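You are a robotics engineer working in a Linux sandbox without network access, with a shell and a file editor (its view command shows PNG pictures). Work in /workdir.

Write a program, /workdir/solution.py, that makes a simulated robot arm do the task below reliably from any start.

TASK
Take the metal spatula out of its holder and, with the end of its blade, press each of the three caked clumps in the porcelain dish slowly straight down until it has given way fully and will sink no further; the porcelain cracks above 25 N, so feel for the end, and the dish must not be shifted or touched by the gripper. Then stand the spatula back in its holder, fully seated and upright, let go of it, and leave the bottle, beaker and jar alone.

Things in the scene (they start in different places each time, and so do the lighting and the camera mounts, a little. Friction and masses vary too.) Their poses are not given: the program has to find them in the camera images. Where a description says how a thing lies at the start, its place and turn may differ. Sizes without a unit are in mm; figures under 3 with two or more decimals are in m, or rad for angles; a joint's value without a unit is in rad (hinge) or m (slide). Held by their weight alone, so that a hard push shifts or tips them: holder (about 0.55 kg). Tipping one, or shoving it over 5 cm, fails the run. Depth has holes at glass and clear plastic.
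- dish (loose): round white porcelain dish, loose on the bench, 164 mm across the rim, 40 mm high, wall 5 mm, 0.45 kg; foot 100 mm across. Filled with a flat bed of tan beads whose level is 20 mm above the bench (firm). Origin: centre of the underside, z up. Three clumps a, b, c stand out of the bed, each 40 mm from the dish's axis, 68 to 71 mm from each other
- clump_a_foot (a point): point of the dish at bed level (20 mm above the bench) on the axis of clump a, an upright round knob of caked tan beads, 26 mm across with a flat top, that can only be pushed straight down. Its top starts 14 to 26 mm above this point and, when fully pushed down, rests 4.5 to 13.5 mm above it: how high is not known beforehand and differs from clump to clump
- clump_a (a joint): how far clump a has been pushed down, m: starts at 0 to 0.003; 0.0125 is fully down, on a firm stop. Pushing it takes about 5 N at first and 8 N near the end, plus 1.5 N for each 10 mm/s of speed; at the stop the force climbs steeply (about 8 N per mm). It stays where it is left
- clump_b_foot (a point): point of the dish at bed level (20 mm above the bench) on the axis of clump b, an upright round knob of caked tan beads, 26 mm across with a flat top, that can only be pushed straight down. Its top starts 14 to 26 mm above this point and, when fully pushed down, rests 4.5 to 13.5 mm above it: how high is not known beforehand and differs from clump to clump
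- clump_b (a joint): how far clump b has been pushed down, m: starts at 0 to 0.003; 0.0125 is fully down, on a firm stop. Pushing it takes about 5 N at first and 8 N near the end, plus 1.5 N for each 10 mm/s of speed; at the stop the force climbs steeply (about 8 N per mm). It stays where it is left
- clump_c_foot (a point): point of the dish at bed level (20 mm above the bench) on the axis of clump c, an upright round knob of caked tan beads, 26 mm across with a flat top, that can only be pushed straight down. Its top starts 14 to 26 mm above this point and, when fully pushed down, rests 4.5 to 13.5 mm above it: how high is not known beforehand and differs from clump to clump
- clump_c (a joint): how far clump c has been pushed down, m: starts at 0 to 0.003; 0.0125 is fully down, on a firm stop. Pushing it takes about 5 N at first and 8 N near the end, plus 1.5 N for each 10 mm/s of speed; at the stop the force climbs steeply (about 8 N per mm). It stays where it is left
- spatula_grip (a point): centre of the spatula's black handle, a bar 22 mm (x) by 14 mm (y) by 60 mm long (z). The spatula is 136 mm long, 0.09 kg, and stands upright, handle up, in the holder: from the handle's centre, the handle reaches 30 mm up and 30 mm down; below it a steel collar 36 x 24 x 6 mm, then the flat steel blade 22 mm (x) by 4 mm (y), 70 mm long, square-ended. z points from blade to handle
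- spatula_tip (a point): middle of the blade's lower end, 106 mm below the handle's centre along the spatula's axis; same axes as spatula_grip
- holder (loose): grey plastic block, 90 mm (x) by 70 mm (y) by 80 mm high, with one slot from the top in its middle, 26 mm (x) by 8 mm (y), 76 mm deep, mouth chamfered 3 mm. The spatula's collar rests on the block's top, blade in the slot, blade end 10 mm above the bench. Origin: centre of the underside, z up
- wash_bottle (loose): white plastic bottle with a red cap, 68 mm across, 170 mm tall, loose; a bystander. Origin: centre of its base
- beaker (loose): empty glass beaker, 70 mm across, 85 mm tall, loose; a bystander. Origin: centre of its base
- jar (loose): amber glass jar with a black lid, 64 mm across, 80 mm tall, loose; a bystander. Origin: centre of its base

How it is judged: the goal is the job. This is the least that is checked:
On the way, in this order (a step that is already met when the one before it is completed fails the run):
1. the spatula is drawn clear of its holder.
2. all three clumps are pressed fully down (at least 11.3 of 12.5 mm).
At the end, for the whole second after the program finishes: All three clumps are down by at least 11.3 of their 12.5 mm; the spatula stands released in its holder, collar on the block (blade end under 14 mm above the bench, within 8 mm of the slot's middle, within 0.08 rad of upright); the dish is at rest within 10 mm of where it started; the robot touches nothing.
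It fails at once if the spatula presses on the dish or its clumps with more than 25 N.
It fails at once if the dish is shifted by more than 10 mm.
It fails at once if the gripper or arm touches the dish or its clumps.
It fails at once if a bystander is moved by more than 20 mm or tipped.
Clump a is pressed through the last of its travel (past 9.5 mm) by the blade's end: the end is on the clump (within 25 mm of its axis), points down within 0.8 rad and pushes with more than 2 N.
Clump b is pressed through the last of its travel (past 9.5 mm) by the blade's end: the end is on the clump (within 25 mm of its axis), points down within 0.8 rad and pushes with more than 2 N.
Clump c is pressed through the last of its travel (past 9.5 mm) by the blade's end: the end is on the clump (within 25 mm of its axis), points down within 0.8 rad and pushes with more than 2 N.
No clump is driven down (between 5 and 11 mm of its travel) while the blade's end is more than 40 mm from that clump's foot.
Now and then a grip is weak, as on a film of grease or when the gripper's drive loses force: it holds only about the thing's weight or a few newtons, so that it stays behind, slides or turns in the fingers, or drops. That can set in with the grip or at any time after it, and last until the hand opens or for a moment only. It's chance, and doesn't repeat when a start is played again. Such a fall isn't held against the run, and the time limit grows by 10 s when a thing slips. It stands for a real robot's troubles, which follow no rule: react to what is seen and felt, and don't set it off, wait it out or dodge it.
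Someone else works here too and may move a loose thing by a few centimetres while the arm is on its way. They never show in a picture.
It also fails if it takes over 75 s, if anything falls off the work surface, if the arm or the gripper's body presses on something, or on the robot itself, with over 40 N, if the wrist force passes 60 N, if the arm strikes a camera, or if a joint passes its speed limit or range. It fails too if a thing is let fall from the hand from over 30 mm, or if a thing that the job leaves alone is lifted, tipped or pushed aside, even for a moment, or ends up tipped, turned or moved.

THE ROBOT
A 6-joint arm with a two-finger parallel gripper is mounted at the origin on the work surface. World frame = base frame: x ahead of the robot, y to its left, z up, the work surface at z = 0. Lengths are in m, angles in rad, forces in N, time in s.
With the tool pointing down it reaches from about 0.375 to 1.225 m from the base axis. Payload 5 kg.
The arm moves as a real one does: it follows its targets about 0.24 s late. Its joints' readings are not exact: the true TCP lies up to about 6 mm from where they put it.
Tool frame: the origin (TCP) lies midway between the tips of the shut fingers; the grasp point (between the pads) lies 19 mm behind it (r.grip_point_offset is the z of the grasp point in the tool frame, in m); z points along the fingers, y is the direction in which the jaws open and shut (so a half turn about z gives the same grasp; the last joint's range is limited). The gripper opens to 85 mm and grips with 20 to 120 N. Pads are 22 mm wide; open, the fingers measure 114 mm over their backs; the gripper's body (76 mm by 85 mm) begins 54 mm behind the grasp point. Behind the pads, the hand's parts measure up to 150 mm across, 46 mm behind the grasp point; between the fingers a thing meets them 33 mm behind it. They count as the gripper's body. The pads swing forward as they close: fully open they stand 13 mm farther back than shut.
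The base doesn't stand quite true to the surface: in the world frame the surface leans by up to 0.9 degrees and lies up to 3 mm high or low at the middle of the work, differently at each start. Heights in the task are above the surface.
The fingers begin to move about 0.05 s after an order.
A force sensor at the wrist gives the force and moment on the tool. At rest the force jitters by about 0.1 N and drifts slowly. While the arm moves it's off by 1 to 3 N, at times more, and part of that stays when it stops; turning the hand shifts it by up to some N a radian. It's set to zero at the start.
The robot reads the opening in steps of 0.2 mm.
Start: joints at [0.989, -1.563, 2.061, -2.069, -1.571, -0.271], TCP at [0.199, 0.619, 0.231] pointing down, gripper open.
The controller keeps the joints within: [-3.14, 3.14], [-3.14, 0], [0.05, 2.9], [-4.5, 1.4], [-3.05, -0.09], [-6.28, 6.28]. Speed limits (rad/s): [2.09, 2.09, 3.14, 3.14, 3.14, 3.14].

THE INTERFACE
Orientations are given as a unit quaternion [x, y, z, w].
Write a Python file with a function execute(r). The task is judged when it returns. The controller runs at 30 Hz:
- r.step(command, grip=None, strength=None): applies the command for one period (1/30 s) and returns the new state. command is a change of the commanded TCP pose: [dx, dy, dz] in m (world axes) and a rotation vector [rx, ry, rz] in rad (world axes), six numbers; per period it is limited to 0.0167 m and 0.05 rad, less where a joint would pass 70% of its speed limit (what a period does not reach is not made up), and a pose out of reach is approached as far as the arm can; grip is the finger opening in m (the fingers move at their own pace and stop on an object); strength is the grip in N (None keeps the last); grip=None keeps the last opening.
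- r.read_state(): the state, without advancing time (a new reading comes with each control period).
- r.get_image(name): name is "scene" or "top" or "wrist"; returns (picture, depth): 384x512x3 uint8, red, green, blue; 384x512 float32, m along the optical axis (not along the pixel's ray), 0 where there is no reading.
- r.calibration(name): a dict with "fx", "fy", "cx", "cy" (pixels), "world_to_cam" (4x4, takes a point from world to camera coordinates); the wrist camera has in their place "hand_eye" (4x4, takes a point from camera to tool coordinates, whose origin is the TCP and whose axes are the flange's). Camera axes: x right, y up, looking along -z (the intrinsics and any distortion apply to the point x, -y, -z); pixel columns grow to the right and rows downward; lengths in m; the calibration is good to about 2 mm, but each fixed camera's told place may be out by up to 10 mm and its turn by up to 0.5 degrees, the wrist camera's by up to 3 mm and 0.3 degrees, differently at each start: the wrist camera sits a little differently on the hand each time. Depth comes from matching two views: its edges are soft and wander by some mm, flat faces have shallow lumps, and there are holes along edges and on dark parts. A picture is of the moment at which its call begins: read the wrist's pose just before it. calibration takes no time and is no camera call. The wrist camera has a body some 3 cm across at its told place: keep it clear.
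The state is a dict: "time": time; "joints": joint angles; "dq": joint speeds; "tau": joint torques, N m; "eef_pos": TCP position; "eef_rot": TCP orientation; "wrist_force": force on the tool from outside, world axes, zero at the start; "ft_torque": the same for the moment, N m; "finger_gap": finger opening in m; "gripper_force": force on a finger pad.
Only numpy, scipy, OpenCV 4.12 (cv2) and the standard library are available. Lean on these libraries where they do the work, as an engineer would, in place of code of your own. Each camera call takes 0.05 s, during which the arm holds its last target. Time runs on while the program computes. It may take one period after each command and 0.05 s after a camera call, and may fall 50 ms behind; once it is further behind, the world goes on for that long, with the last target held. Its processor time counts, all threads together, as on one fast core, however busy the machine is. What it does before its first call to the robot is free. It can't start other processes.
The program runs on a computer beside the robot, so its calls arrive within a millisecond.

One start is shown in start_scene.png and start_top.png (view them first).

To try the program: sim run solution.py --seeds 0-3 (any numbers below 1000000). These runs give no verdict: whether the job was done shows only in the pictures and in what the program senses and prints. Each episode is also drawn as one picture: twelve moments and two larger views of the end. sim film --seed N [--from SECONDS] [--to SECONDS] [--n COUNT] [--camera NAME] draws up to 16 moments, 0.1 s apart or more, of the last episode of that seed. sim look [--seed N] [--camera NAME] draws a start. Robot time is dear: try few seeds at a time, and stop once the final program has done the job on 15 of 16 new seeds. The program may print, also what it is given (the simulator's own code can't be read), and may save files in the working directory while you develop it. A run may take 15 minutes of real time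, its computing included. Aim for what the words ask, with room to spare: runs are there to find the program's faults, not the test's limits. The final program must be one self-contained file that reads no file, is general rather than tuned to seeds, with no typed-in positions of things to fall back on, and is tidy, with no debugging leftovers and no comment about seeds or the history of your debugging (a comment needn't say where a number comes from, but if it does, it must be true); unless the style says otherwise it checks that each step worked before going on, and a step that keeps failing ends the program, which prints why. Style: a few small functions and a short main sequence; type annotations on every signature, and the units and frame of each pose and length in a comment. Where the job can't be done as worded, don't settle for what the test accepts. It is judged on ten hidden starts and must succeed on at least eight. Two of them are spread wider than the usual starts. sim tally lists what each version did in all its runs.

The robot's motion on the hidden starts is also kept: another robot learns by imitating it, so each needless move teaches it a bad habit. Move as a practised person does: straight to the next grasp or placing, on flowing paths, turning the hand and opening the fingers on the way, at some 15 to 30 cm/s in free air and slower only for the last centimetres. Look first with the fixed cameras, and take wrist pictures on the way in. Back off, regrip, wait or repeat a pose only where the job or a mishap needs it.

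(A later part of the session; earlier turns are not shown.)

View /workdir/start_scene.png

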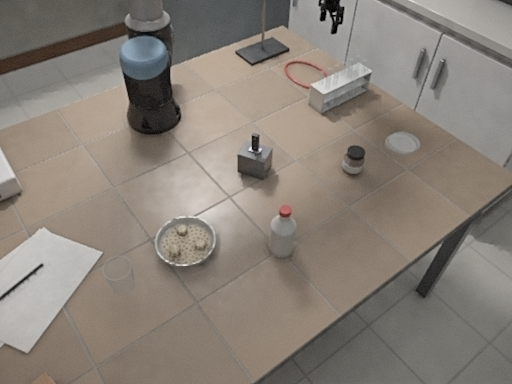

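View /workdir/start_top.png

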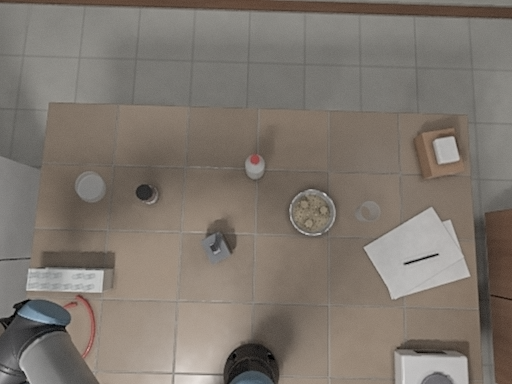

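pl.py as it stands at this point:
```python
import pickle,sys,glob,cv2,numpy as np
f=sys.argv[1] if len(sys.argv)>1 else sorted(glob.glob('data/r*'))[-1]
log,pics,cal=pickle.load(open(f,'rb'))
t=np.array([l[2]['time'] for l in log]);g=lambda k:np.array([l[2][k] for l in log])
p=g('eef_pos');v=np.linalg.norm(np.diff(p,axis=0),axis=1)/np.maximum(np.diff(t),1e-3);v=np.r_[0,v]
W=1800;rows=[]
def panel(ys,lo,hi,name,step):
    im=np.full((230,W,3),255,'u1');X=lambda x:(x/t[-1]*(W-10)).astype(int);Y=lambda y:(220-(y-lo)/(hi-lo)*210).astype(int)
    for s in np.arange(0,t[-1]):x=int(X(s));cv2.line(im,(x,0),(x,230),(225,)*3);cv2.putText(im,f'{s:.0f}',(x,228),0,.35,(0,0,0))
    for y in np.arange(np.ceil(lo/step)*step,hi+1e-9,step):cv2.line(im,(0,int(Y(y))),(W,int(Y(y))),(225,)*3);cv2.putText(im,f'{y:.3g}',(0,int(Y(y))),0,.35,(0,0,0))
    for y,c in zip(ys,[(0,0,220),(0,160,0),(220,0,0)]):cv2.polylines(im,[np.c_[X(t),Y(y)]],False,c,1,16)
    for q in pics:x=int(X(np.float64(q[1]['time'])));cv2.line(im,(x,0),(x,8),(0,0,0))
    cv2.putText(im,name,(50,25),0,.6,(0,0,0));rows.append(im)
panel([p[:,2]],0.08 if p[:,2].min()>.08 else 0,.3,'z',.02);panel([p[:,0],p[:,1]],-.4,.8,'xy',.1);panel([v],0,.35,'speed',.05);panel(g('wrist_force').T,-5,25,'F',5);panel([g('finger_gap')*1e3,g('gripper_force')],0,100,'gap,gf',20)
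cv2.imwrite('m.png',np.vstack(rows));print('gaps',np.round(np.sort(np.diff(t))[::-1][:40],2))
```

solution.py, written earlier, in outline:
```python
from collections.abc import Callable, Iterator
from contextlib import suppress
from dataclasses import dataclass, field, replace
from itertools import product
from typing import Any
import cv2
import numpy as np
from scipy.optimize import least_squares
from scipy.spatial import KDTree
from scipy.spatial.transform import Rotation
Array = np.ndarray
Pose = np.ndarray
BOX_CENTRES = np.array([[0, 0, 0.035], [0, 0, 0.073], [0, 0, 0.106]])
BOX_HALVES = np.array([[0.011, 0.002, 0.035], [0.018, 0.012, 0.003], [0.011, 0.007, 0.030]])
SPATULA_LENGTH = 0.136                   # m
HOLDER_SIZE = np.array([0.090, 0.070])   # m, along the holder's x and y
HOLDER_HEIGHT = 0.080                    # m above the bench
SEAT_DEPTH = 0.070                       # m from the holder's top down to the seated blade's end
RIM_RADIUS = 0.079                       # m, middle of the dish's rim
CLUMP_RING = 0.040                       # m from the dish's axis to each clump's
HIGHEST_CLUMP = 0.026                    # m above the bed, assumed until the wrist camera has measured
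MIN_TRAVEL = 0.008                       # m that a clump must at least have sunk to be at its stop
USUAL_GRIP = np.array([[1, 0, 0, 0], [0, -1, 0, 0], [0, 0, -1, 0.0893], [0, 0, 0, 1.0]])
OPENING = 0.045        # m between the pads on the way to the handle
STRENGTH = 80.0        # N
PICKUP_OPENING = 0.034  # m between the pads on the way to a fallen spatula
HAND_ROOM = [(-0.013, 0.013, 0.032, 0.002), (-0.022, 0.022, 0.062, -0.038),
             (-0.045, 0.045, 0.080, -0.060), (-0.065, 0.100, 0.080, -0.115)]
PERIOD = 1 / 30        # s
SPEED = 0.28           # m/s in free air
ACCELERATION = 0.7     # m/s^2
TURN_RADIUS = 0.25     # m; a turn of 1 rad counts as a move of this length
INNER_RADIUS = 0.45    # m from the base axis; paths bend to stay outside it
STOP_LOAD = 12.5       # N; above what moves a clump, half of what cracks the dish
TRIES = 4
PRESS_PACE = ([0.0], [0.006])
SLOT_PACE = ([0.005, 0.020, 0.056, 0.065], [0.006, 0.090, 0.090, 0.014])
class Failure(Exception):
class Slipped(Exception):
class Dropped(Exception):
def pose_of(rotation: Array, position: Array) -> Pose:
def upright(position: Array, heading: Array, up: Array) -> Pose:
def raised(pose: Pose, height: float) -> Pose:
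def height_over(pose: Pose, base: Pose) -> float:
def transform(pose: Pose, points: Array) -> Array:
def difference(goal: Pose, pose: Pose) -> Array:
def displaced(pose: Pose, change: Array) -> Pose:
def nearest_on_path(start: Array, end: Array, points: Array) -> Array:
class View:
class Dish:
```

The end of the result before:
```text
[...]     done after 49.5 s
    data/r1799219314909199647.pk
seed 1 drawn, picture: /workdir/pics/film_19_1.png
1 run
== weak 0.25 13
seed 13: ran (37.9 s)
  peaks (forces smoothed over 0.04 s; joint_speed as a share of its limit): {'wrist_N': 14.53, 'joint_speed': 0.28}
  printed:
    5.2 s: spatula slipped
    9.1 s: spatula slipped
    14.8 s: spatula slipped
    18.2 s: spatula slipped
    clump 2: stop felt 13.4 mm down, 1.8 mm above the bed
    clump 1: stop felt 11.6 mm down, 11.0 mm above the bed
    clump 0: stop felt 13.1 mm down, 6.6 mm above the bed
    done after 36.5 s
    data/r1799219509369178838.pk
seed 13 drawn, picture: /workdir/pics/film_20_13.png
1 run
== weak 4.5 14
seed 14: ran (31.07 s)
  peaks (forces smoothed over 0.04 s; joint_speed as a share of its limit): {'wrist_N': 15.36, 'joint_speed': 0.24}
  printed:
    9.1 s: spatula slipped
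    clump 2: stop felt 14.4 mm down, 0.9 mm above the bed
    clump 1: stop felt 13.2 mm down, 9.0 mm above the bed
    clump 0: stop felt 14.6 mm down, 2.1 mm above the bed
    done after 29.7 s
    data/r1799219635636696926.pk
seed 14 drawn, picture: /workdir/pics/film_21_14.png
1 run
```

```bash
cd /workdir; python3 pl.py data/r1799219314909199647.pk >/dev/null; cp m.png m2.png;python3 pl.py data/r1799219509369178838.pk > /dev/null
cat > hh.py <<'E'
import pickle,sys,numpy as np
from solution import *
np.set_printoptions(precision=1,suppress=True)
log,pics,cal=pickle.load(open(sys.argv[1],'rb'));wc=cal['wrist'];he=wc['hand_eye'].copy()
P=transform(he,deproject(pics[0][3]/1e4,wc,2));y=P[(abs(P-[0,0,-.03])<[.007,.05,.01]).all(1),1];he[1,3]-=(np.median(y[y>0])+np.median(y[y<0]))/2
h=USUAL_GRIP
for n,s,im,d in pics[2:]:
    if .01<s['finger_gap']<.016 and float(sys.argv[2])<s['time']<float(sys.argv[3]):
        k=find_in_hand(transform(he,deproject(d/1e4,wc,2)),h)
        print(round(s['time'],2),None if k is None else (k[:3,3]*1e3,round(np.degrees(k[0,2]),1)),round(s['gripper_force']),s['wrist_force'])
E
python3 hh.py data/r1799219314909199647.pk 21 34;echo; python3 hh.py data/r1799219509369178838.pk 4 22
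```

View /workdir/m2.png

View /workdir/m.png

View /workdir/pics/film_19_1.png

```text
24.33 (array([-0.5,  0. , 89.6]), np.float64(-0.4)) 78 [ 0.2  0.4 -0.4]
24.78 (array([-0.7,  0. , 89.6]), np.float64(-0.3)) 78 [ 0.1  0.7 -3. ]
26.4 (array([-0.9,  0. , 92.4]), np.float64(-0.1)) 81 [-0.9 -0.3 -2. ]
26.68 (array([-1. ,  0. , 92.4]), np.float64(-0.1)) 81 [-0.5  0.6 -0.9]
26.97 (array([-0.9,  0. , 92.4]), np.float64(-0.1)) 81 [-0.5  0.1 -0.6]
27.25 (array([-0.8,  0. , 92.3]), np.float64(-0.1)) 81 [-0.5 -0.5 -0.8]
27.53 (array([-0.8,  0. , 92.5]), np.float64(-0.2)) 81 [-0.1 -0.3  0.2]
27.82 (array([-0.8,  0. , 92.3]), np.float64(-0.2)) 81 [-1.  -0.1 -1.2]
30.47 (array([-0.6,  0. , 92.3]), np.float64(-0.3)) 83 [-1.6  2.8 13.2]
30.75 (array([-1.4,  0. , 92.5]), np.float64(0.1)) 81 [-1.1  0.3 -1.9]
31.17 (array([-0.7,  0. , 92.4]), np.float64(-0.2)) 81 [-0.5  0.3 -1.1]
32.38 (array([-1. ,  0. , 92.3]), np.float64(-0.1)) 81 [-0.5  0.3 -1. ]
33.1 (array([ 0. ,  0. , 89.9]), np.float64(-0.0)) 80 [-0.7  0.4  1.2]
33.38 (array([ 0.6,  0. , 90. ]), np.float64(-0.3)) 78 [-0.8 -0.2 -2.1]
33.67 (array([ 0.1,  0. , 89.9]), np.float64(-0.1)) 78 [-1.   0.5 -0.7]
33.95 (array([ 0.1,  0. , 90. ]), np.float64(-0.0)) 78 [-0.  -0.5 -1.5]

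4.88 (array([-0.7,  0. , 89.5]), np.float64(-0.2)) 78 [ 1.3  0.3 -0.6]
7.55 (array([-0.9,  0. , 89.2]), np.float64(-0.2)) 78 [ 1.4  0.3 -0.1]
8.0 (array([-1.1,  0. , 89.4]), np.float64(-0.2)) 78 [ 0.8  0.  -1.2]
9.28 (array([-1.1,  0. , 89.1]), np.float64(-0.2)) 10 [-0.2 -0.  -1. ]
9.57 (array([-0.9,  0. , 89.2]), np.float64(-0.3)) 10 [ 0.9  1.1 -0.7]
9.85 (array([-1.7,  0. , 89.1]), np.float64(0.2)) 10 [ 0.4  0.8 -0.4]
10.13 (array([-0.9,  0. , 89.2]), np.float64(-0.3)) 10 [ 0.5 -0.5 -0.8]
10.42 (array([-1.3,  0. , 89.2]), np.float64(-0.1)) 10 [ 0.  -0.1  0. ]
10.7 (array([-1.4,  0. , 89.2]), np.float64(-0.1)) 10 [ 1.   1.  -0.6]
14.82 (array([-1.9,  0. , 79.4]), np.float64(-0.0)) 82 [0.5 1.4 6.4]
14.9 (array([-1.9,  0. , 79.1]), np.float64(-0.0)) 82 [0.3 1.5 6.3]
15.75 (array([-1.7,  0. , 79.2]), np.float64(-0.1)) 82 [-0.5  1.2  6.9]
16.67 (array([-0.1,  0. , 88. ]), np.float64(0.2)) 80 [1.2 0.5 0.9]
16.95 (array([ 0.1,  0. , 88.1]), np.float64(0.1)) 78 [ 1.5 -0.2 -1. ]
17.23 (array([ 0.1,  0. , 88.1]), np.float64(0.1)) 78 [0.5 0.7 0.3]
18.25 (array([ 0.1,  0. , 87.2]), np.float64(0.1)) 10 [0.7 0.2 1. ]
18.8 (array([-0.1,  0. , 86.2]), np.float64(0.4)) 81 [0.5 0.9 4. ]
19.38 (array([ 0.1,  0. , 86.8]), np.float64(0.3)) 80 [1.  0.6 0.8]
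19.67 (array([-0.2,  0. , 86.9]), np.float64(0.4)) 78 [ 1.   0.1 -1.6]
19.95 (array([ 0.1,  0. , 86.8]), np.float64(0.2)) 78 [0.7 0.7 0.2]
21.23 (array([ 0.1,  0. , 86.7]), np.float64(0.2)) 80 [-0.7  2.8 13.6]
21.52 (array([ 0.7,  0. , 86.9]), np.float64(-0.0)) 78 [ 0.6  0.2 -1.8]
21.8 (array([ 0.4,  0. , 86.7]), np.float64(0.1)) 78 [ 0.4 -0.3 -0.3]
```

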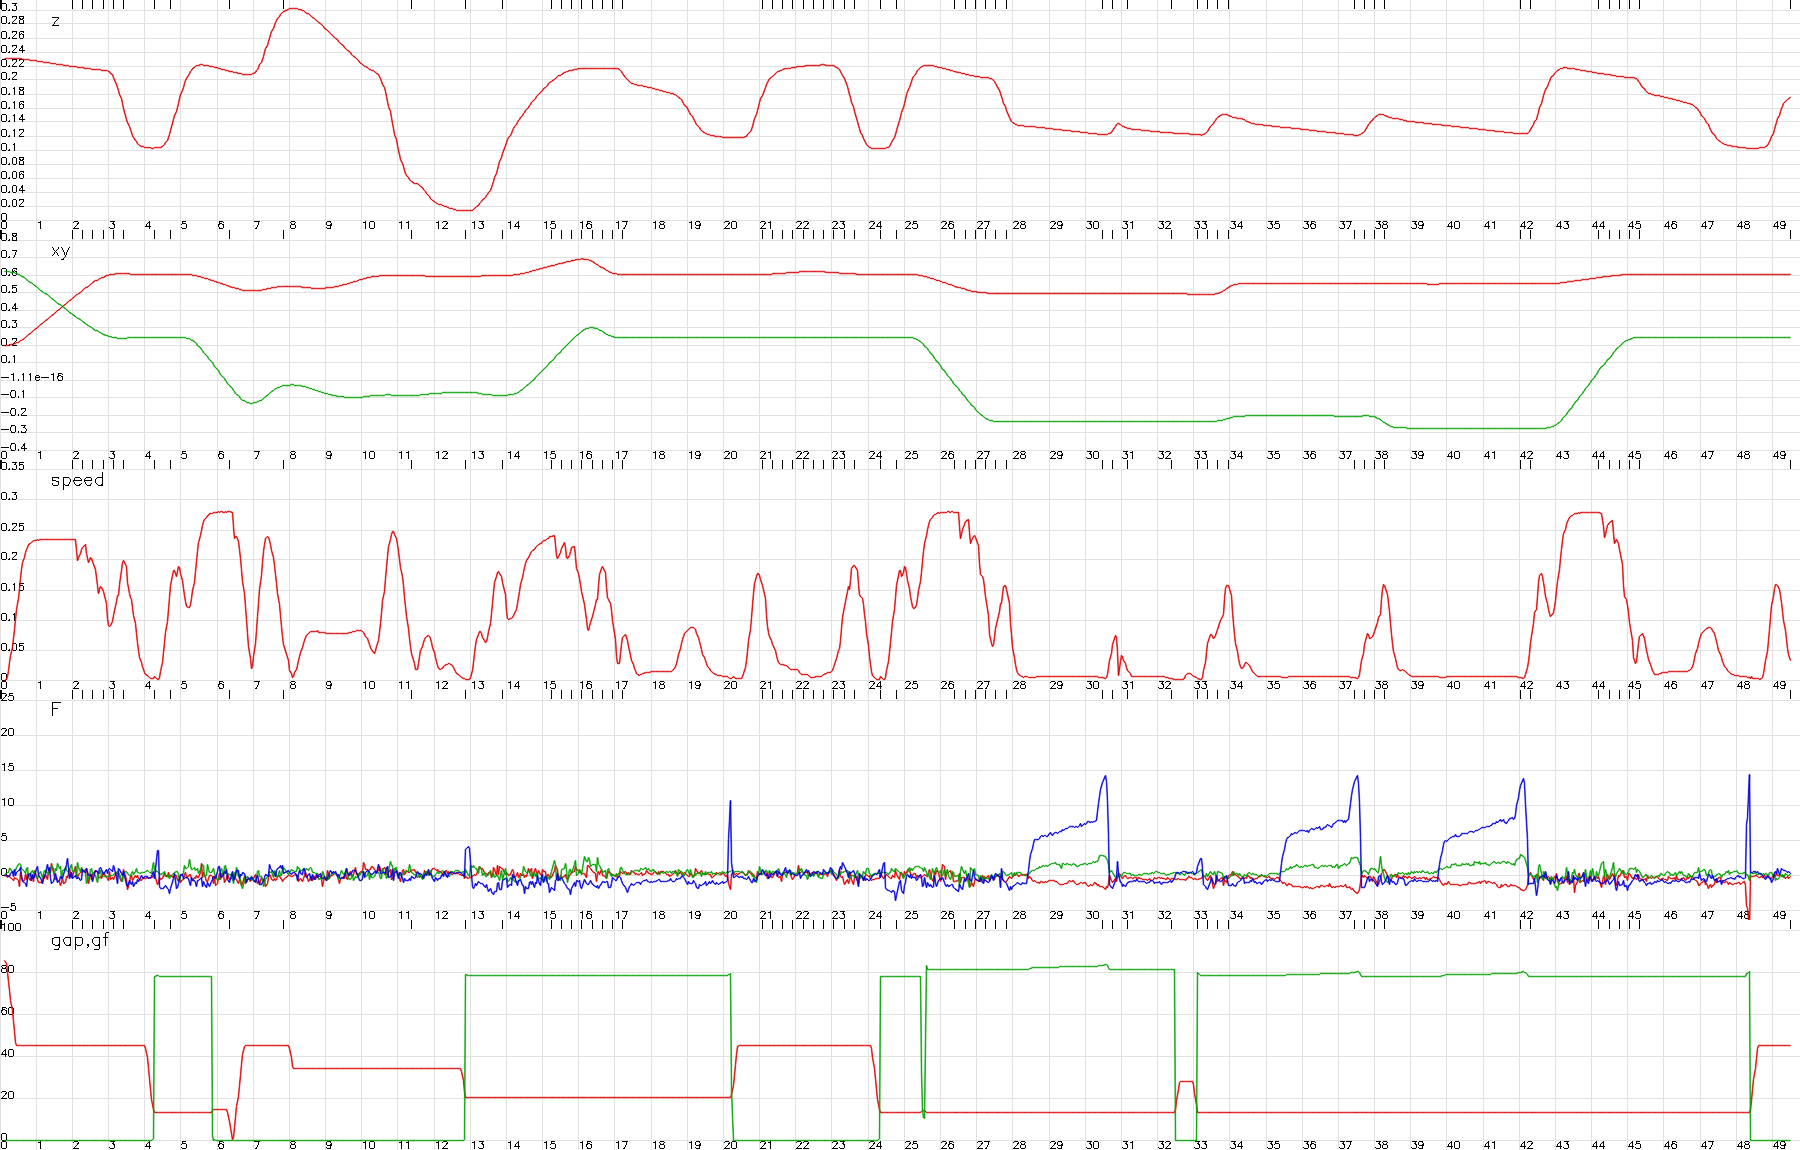

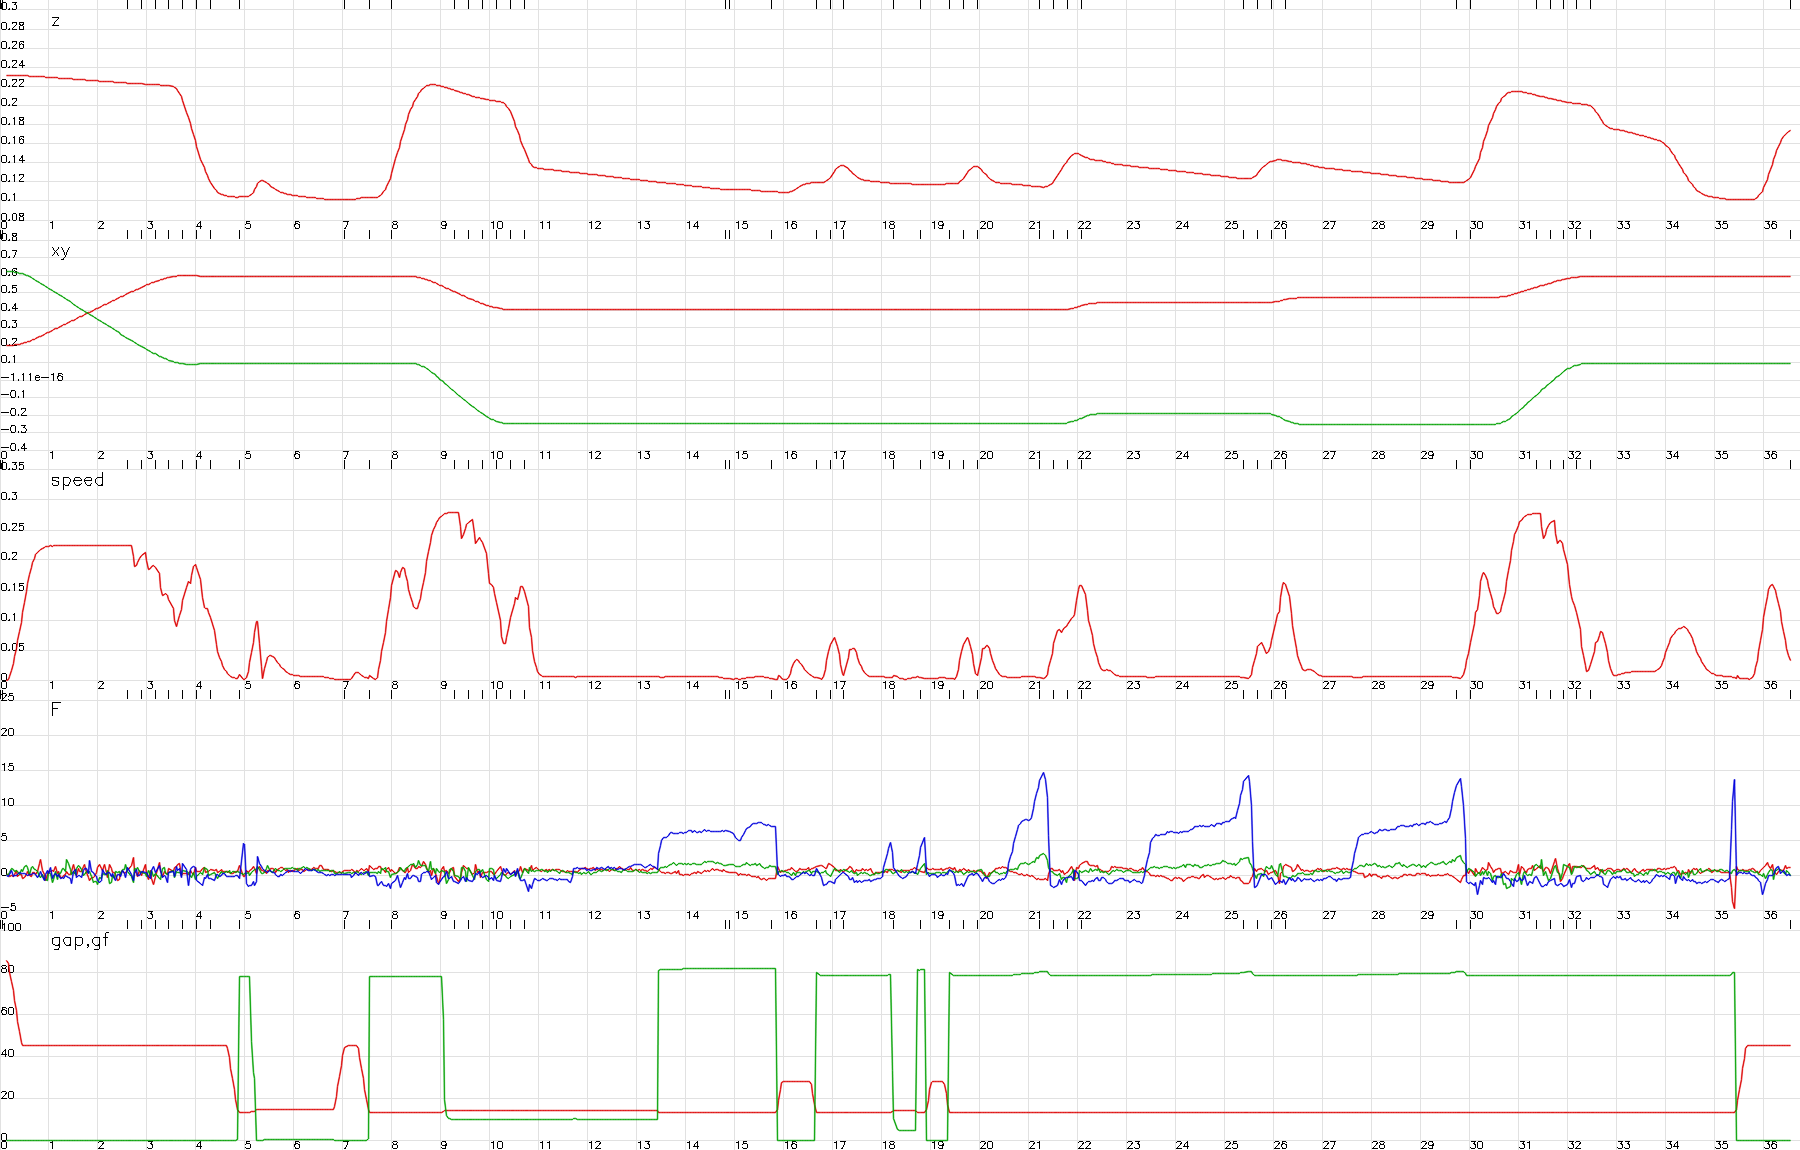

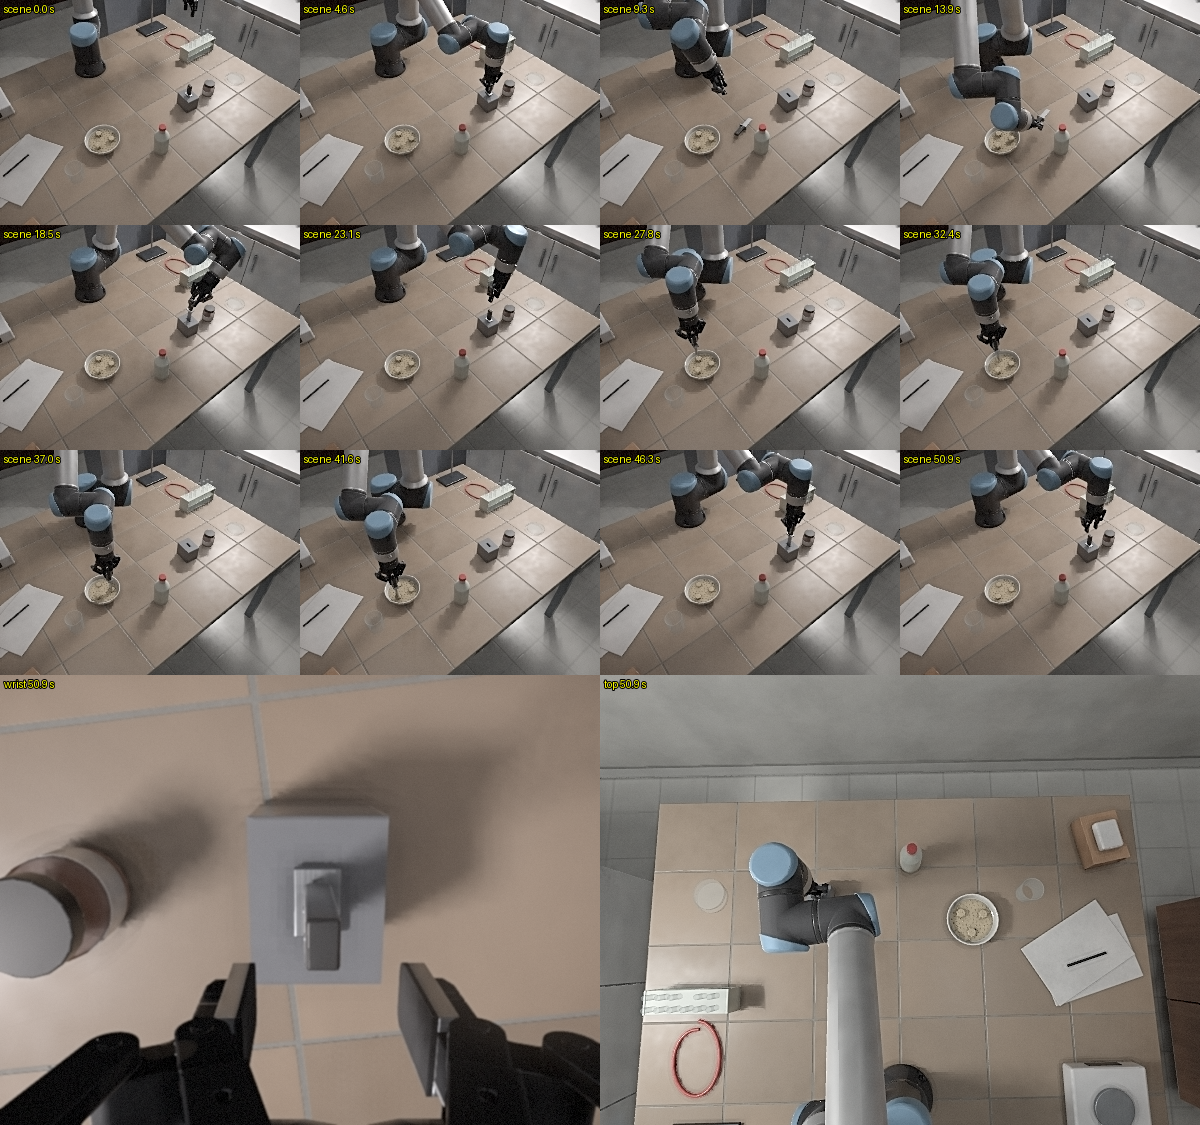

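```bash
cd /workdir; cat > ss.py <<'E'
import pickle,sys,glob,numpy as np
from solution import *
np.set_printoptions(precision=0,suppress=True)
for f in sys.argv[1:]:
    log,pics,cal=pickle.load(open(f,'rb'));wc=cal['wrist'];he=wc['hand_eye'].copy()
    D=lambda d:d/1e4 if d.dtype=='u2' else d
    c=cal['top'];v=view_of(transform(np.linalg.inv(c['world_to_cam']),deproject(D(pics[1][3]),c,1)));m0=find_holder(v,np.array([1.,0,0]),.012);d0=find_dish(v)
    b=v.points[(v.height>.16)&(v.height<.18)&(v.points[:,0]>.4)].mean(0)
    print(f,'H',m0[:2,3]*1e3,round(np.degrees(m0[1,0])),'D',d0.centre[:2]*1e3,'B',b[:2]*1e3);o=''
    for n,s,im,d in pics[2:]:
        P=transform(he,deproject(D(d),wc,2));T=pose_of(Rotation.from_quat(s['eef_rot']).as_matrix(),s['eef_pos'])
        k=P[:,2]>.003
        if s['finger_gap']<.02:k&=~((abs(P[:,1])<.018)&(P[:,2]<.095)&(abs(P[:,0])<.021))
        v=view_of(transform(T,P[k]))
        dh=np.linalg.norm(T[:2,3]-m0[:2,3]);dd=np.linalg.norm(T[:2,3]-d0.centre[:2])
        if dh<dd:
            m=find_holder(v,m0[:3,0],.005);o+=f" h{dh*1e3:.0f}:"+('-' if m is None else str((m[:2,3]-m0[:2,3])*1e3))
        else:
            m=find_dish(v);o+=f" d:"+('-' if m is None else str((m.centre-d0.centre)[:2]*1e3)+str(np.isfinite(m.tops).sum()))
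    print('   ',o.replace('.',''))
E
OMP_NUM_THREADS=1 python3 ss.py data/r17992184[0-9]*.pk data/r17992185*.pk data/r1799219635636696926.pk
```

```text
data/r1799218400439712386.pk H [595. 105.] -36 D [ 446. -219.] B [754.  20.]
     h169:- h110:- h55:[ -4 -11] h11:[ -5 -11] h13:[ -5 -11] h14:[ -5 -11] h11:[ -5 -11] h10:- h9:-
data/r1799218420252525546.pk H [429. 134.] -25 D [ 535. -205.] B [737.  10.]
     h170:- h114:[ 6 -6] h59:[ 5 -7] h13:[ 5 -9] h9:[ 5 -9] h13:[ 5 -9] h10:- h9:- h165:- d:[  8 -15]2 d:[  7 -15]3 d:[  3 -15]3 d:[  3 -16]3 d:[  3 -15]2 d:[  2 -15]2 d:[  2 -15]2 d:[  3 -15]2 d:[  3 -14]3 d:[  4 -12]2 d:[  4 -12]2 d:[  4 -12]2 d:[  3 -14]2 d:[  2 -15]1 d:[  2 -15]1 d:- h132:- h63:[ 5 -9] h19:- h10:[  6 -10] h11:[ 5 -9]
data/r1799218439714592030.pk H [ 474. -289.] 22 D [526. 114.] B [723.  15.]
     h184:- h112:- h45:[ 2 -5] h5:[ 0 -6] h14:[ 1 -6] h11:[ 1 -6] h7:- h7:- d:- d:[ 3 -4]2 d:[ 2 -3]3 d:[-0 -3]3 d:[-1 -3]2 d:[ 0 -1]2 d:[-0 -1]2 d:[-1 -3]2 d:[-0 -4]3 d:[-0 -5]2 d:[-0 -5]2 d:[-0 -5]2 d:[-0 -3]2 d:[-1 -2]1 d:[-1 -2]1 h187:- h114:- h46:- h6:- h8:- h8:- h8:- h8:- h8:- h8:- h8:[ 1 -5] h8:- h8:[ 1 -6]
data/r1799218443181188004.pk H [ 572. -141.] -26 D [520. 100.] B [689. -58.]
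     d:[ 7 -7]3 h115:- h51:[11 -6] h8:[11 -7] h16:[11 -6] h18:[12 -6] h14:- h13:- h89:[12 -6] d:[ 6 -7]3 d:[ 8 -3]3 d:[ 8 -2]3 d:[ 9 -1]3 d:[ 9 -1]2 d:[ 8 -0]2 d:[ 8 -0]2 d:[ 8 -1]2 d:[ 7 -2]3 d:[ 7 -4]2 d:[ 6 -4]2 d:[ 7 -3]2 d:[ 6 -3]2 d:[ 7 -1]1 d:[ 7 -1]1 d:[ 6 -6]2 d:[ 5 -8]2 h61:[12 -6] h16:[12 -7] h13:- h14:[12 -6]
data/r1799218533044821939.pk H [ 478. -234.] -12 D [496. 136.] B [740. -60.]
     h178:- h109:[ 2 -7] h44:[ 2 -8] h4:[ 2 -8] h18:[ 2 -9] h17:[ 3 -9] h12:- h12:- h183:- d:[ 2 -8]3 d:[ 3 -7]3 d:[ 2 -6]3 d:[ 2 -4]3 d:[ 3 -4]2 d:[ 4 -4]2 d:[ 3 -4]2 d:[ 2 -5]3 d:[ 1 -7]2 d:[ 1 -7]2 d:[ 2 -6]1 d:[ 3 -5]2 d:[ 2 -3]1 d:[ 3 -3]1 h183:- h110:[ 3 -7] h42:[ 3 -8] h5:- h12:- h12:[ 2 -8]
data/r1799218536813656910.pk H [451. 270.] 25 D [ 635. -112.] B [746.  35.]
     h183:- h116:[6 8] h53:[6 6] h16:[6 6] h12:[6 6] h11:[6 7] h10:- h10:- d:[12 -0]1 d:[8 3]3 d:[8 1]3 d:[ 8 -0]3 d:[ 8 -1]3 d:[ 8 -1]2 d:[7 0]2 d:[ 8 -0]2 d:[ 8 -0]2 d:[7 1]3 d:[7 3]2 d:[7 3]2 d:[7 3]2 d:[7 1]3 d:[7 1]1 d:[7 1]1 h188:- h114:[6 4] h47:[7 6] h11:[7 7] h11:[7 7] h12:[6 6]
data/r1799218545856777974.pk H [ 425. -133.] 7 D [566.  92.] B [734.   0.]
     d:- h111:[ 13 -14] h45:[ 12 -15] h11:[ 11 -17] h24:[ 11 -16] h24:[ 12 -15] h20:- h20:- h84:[ 14 -15] d:[ 18 -14]2 d:[ 15 -12]3 d:[ 14 -11]3 d:[ 14 -10]3 d:[ 13 -10]2 d:[ 13 -10]2 d:[ 13 -10]3 d:[ 13 -12]3 d:[ 13 -13]2 d:[ 13 -14]2 d:[ 13 -14]2 d:[ 13 -13]2 d:- d:[ 12 -11]1 d:[ 14 -15]3 h118:- h52:- h20:- h20:- h20:[ 12 -16] h21:- h21:[ 11 -16]
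data/r1799219635636696926.pk H [669. 131.] 16 D [466. -77.] B [717. -20.]
     h185:- h115:[  5 -11] h49:[  6 -13] h5:[  5 -14] h17:[  5 -14] h17:[  6 -13] h13:- h13:- h136:- d:[  1 -14]1 d:[  1 -17]3 d:[  1 -17]3 d:[  1 -18]3 d:[  0 -18]2 d:[ -1 -18]2 d:[  0 -18]2 d:[ -0 -17]2 d:[ -0 -18]2 d:[ -0 -17]2 d:[ -0 -18]2 d:[ -0 -17]2 d:[  1 -16]3 d:[ -0 -13]2 d:[  0 -14]2 d:[  0 -14]2 d:[  1 -16]2 d:[  1 -17]1 d:[  1 -17]1 d:- h128:- h60:[  5 -14] h19:[  6 -13] h12:- h13:[  6 -13]
```

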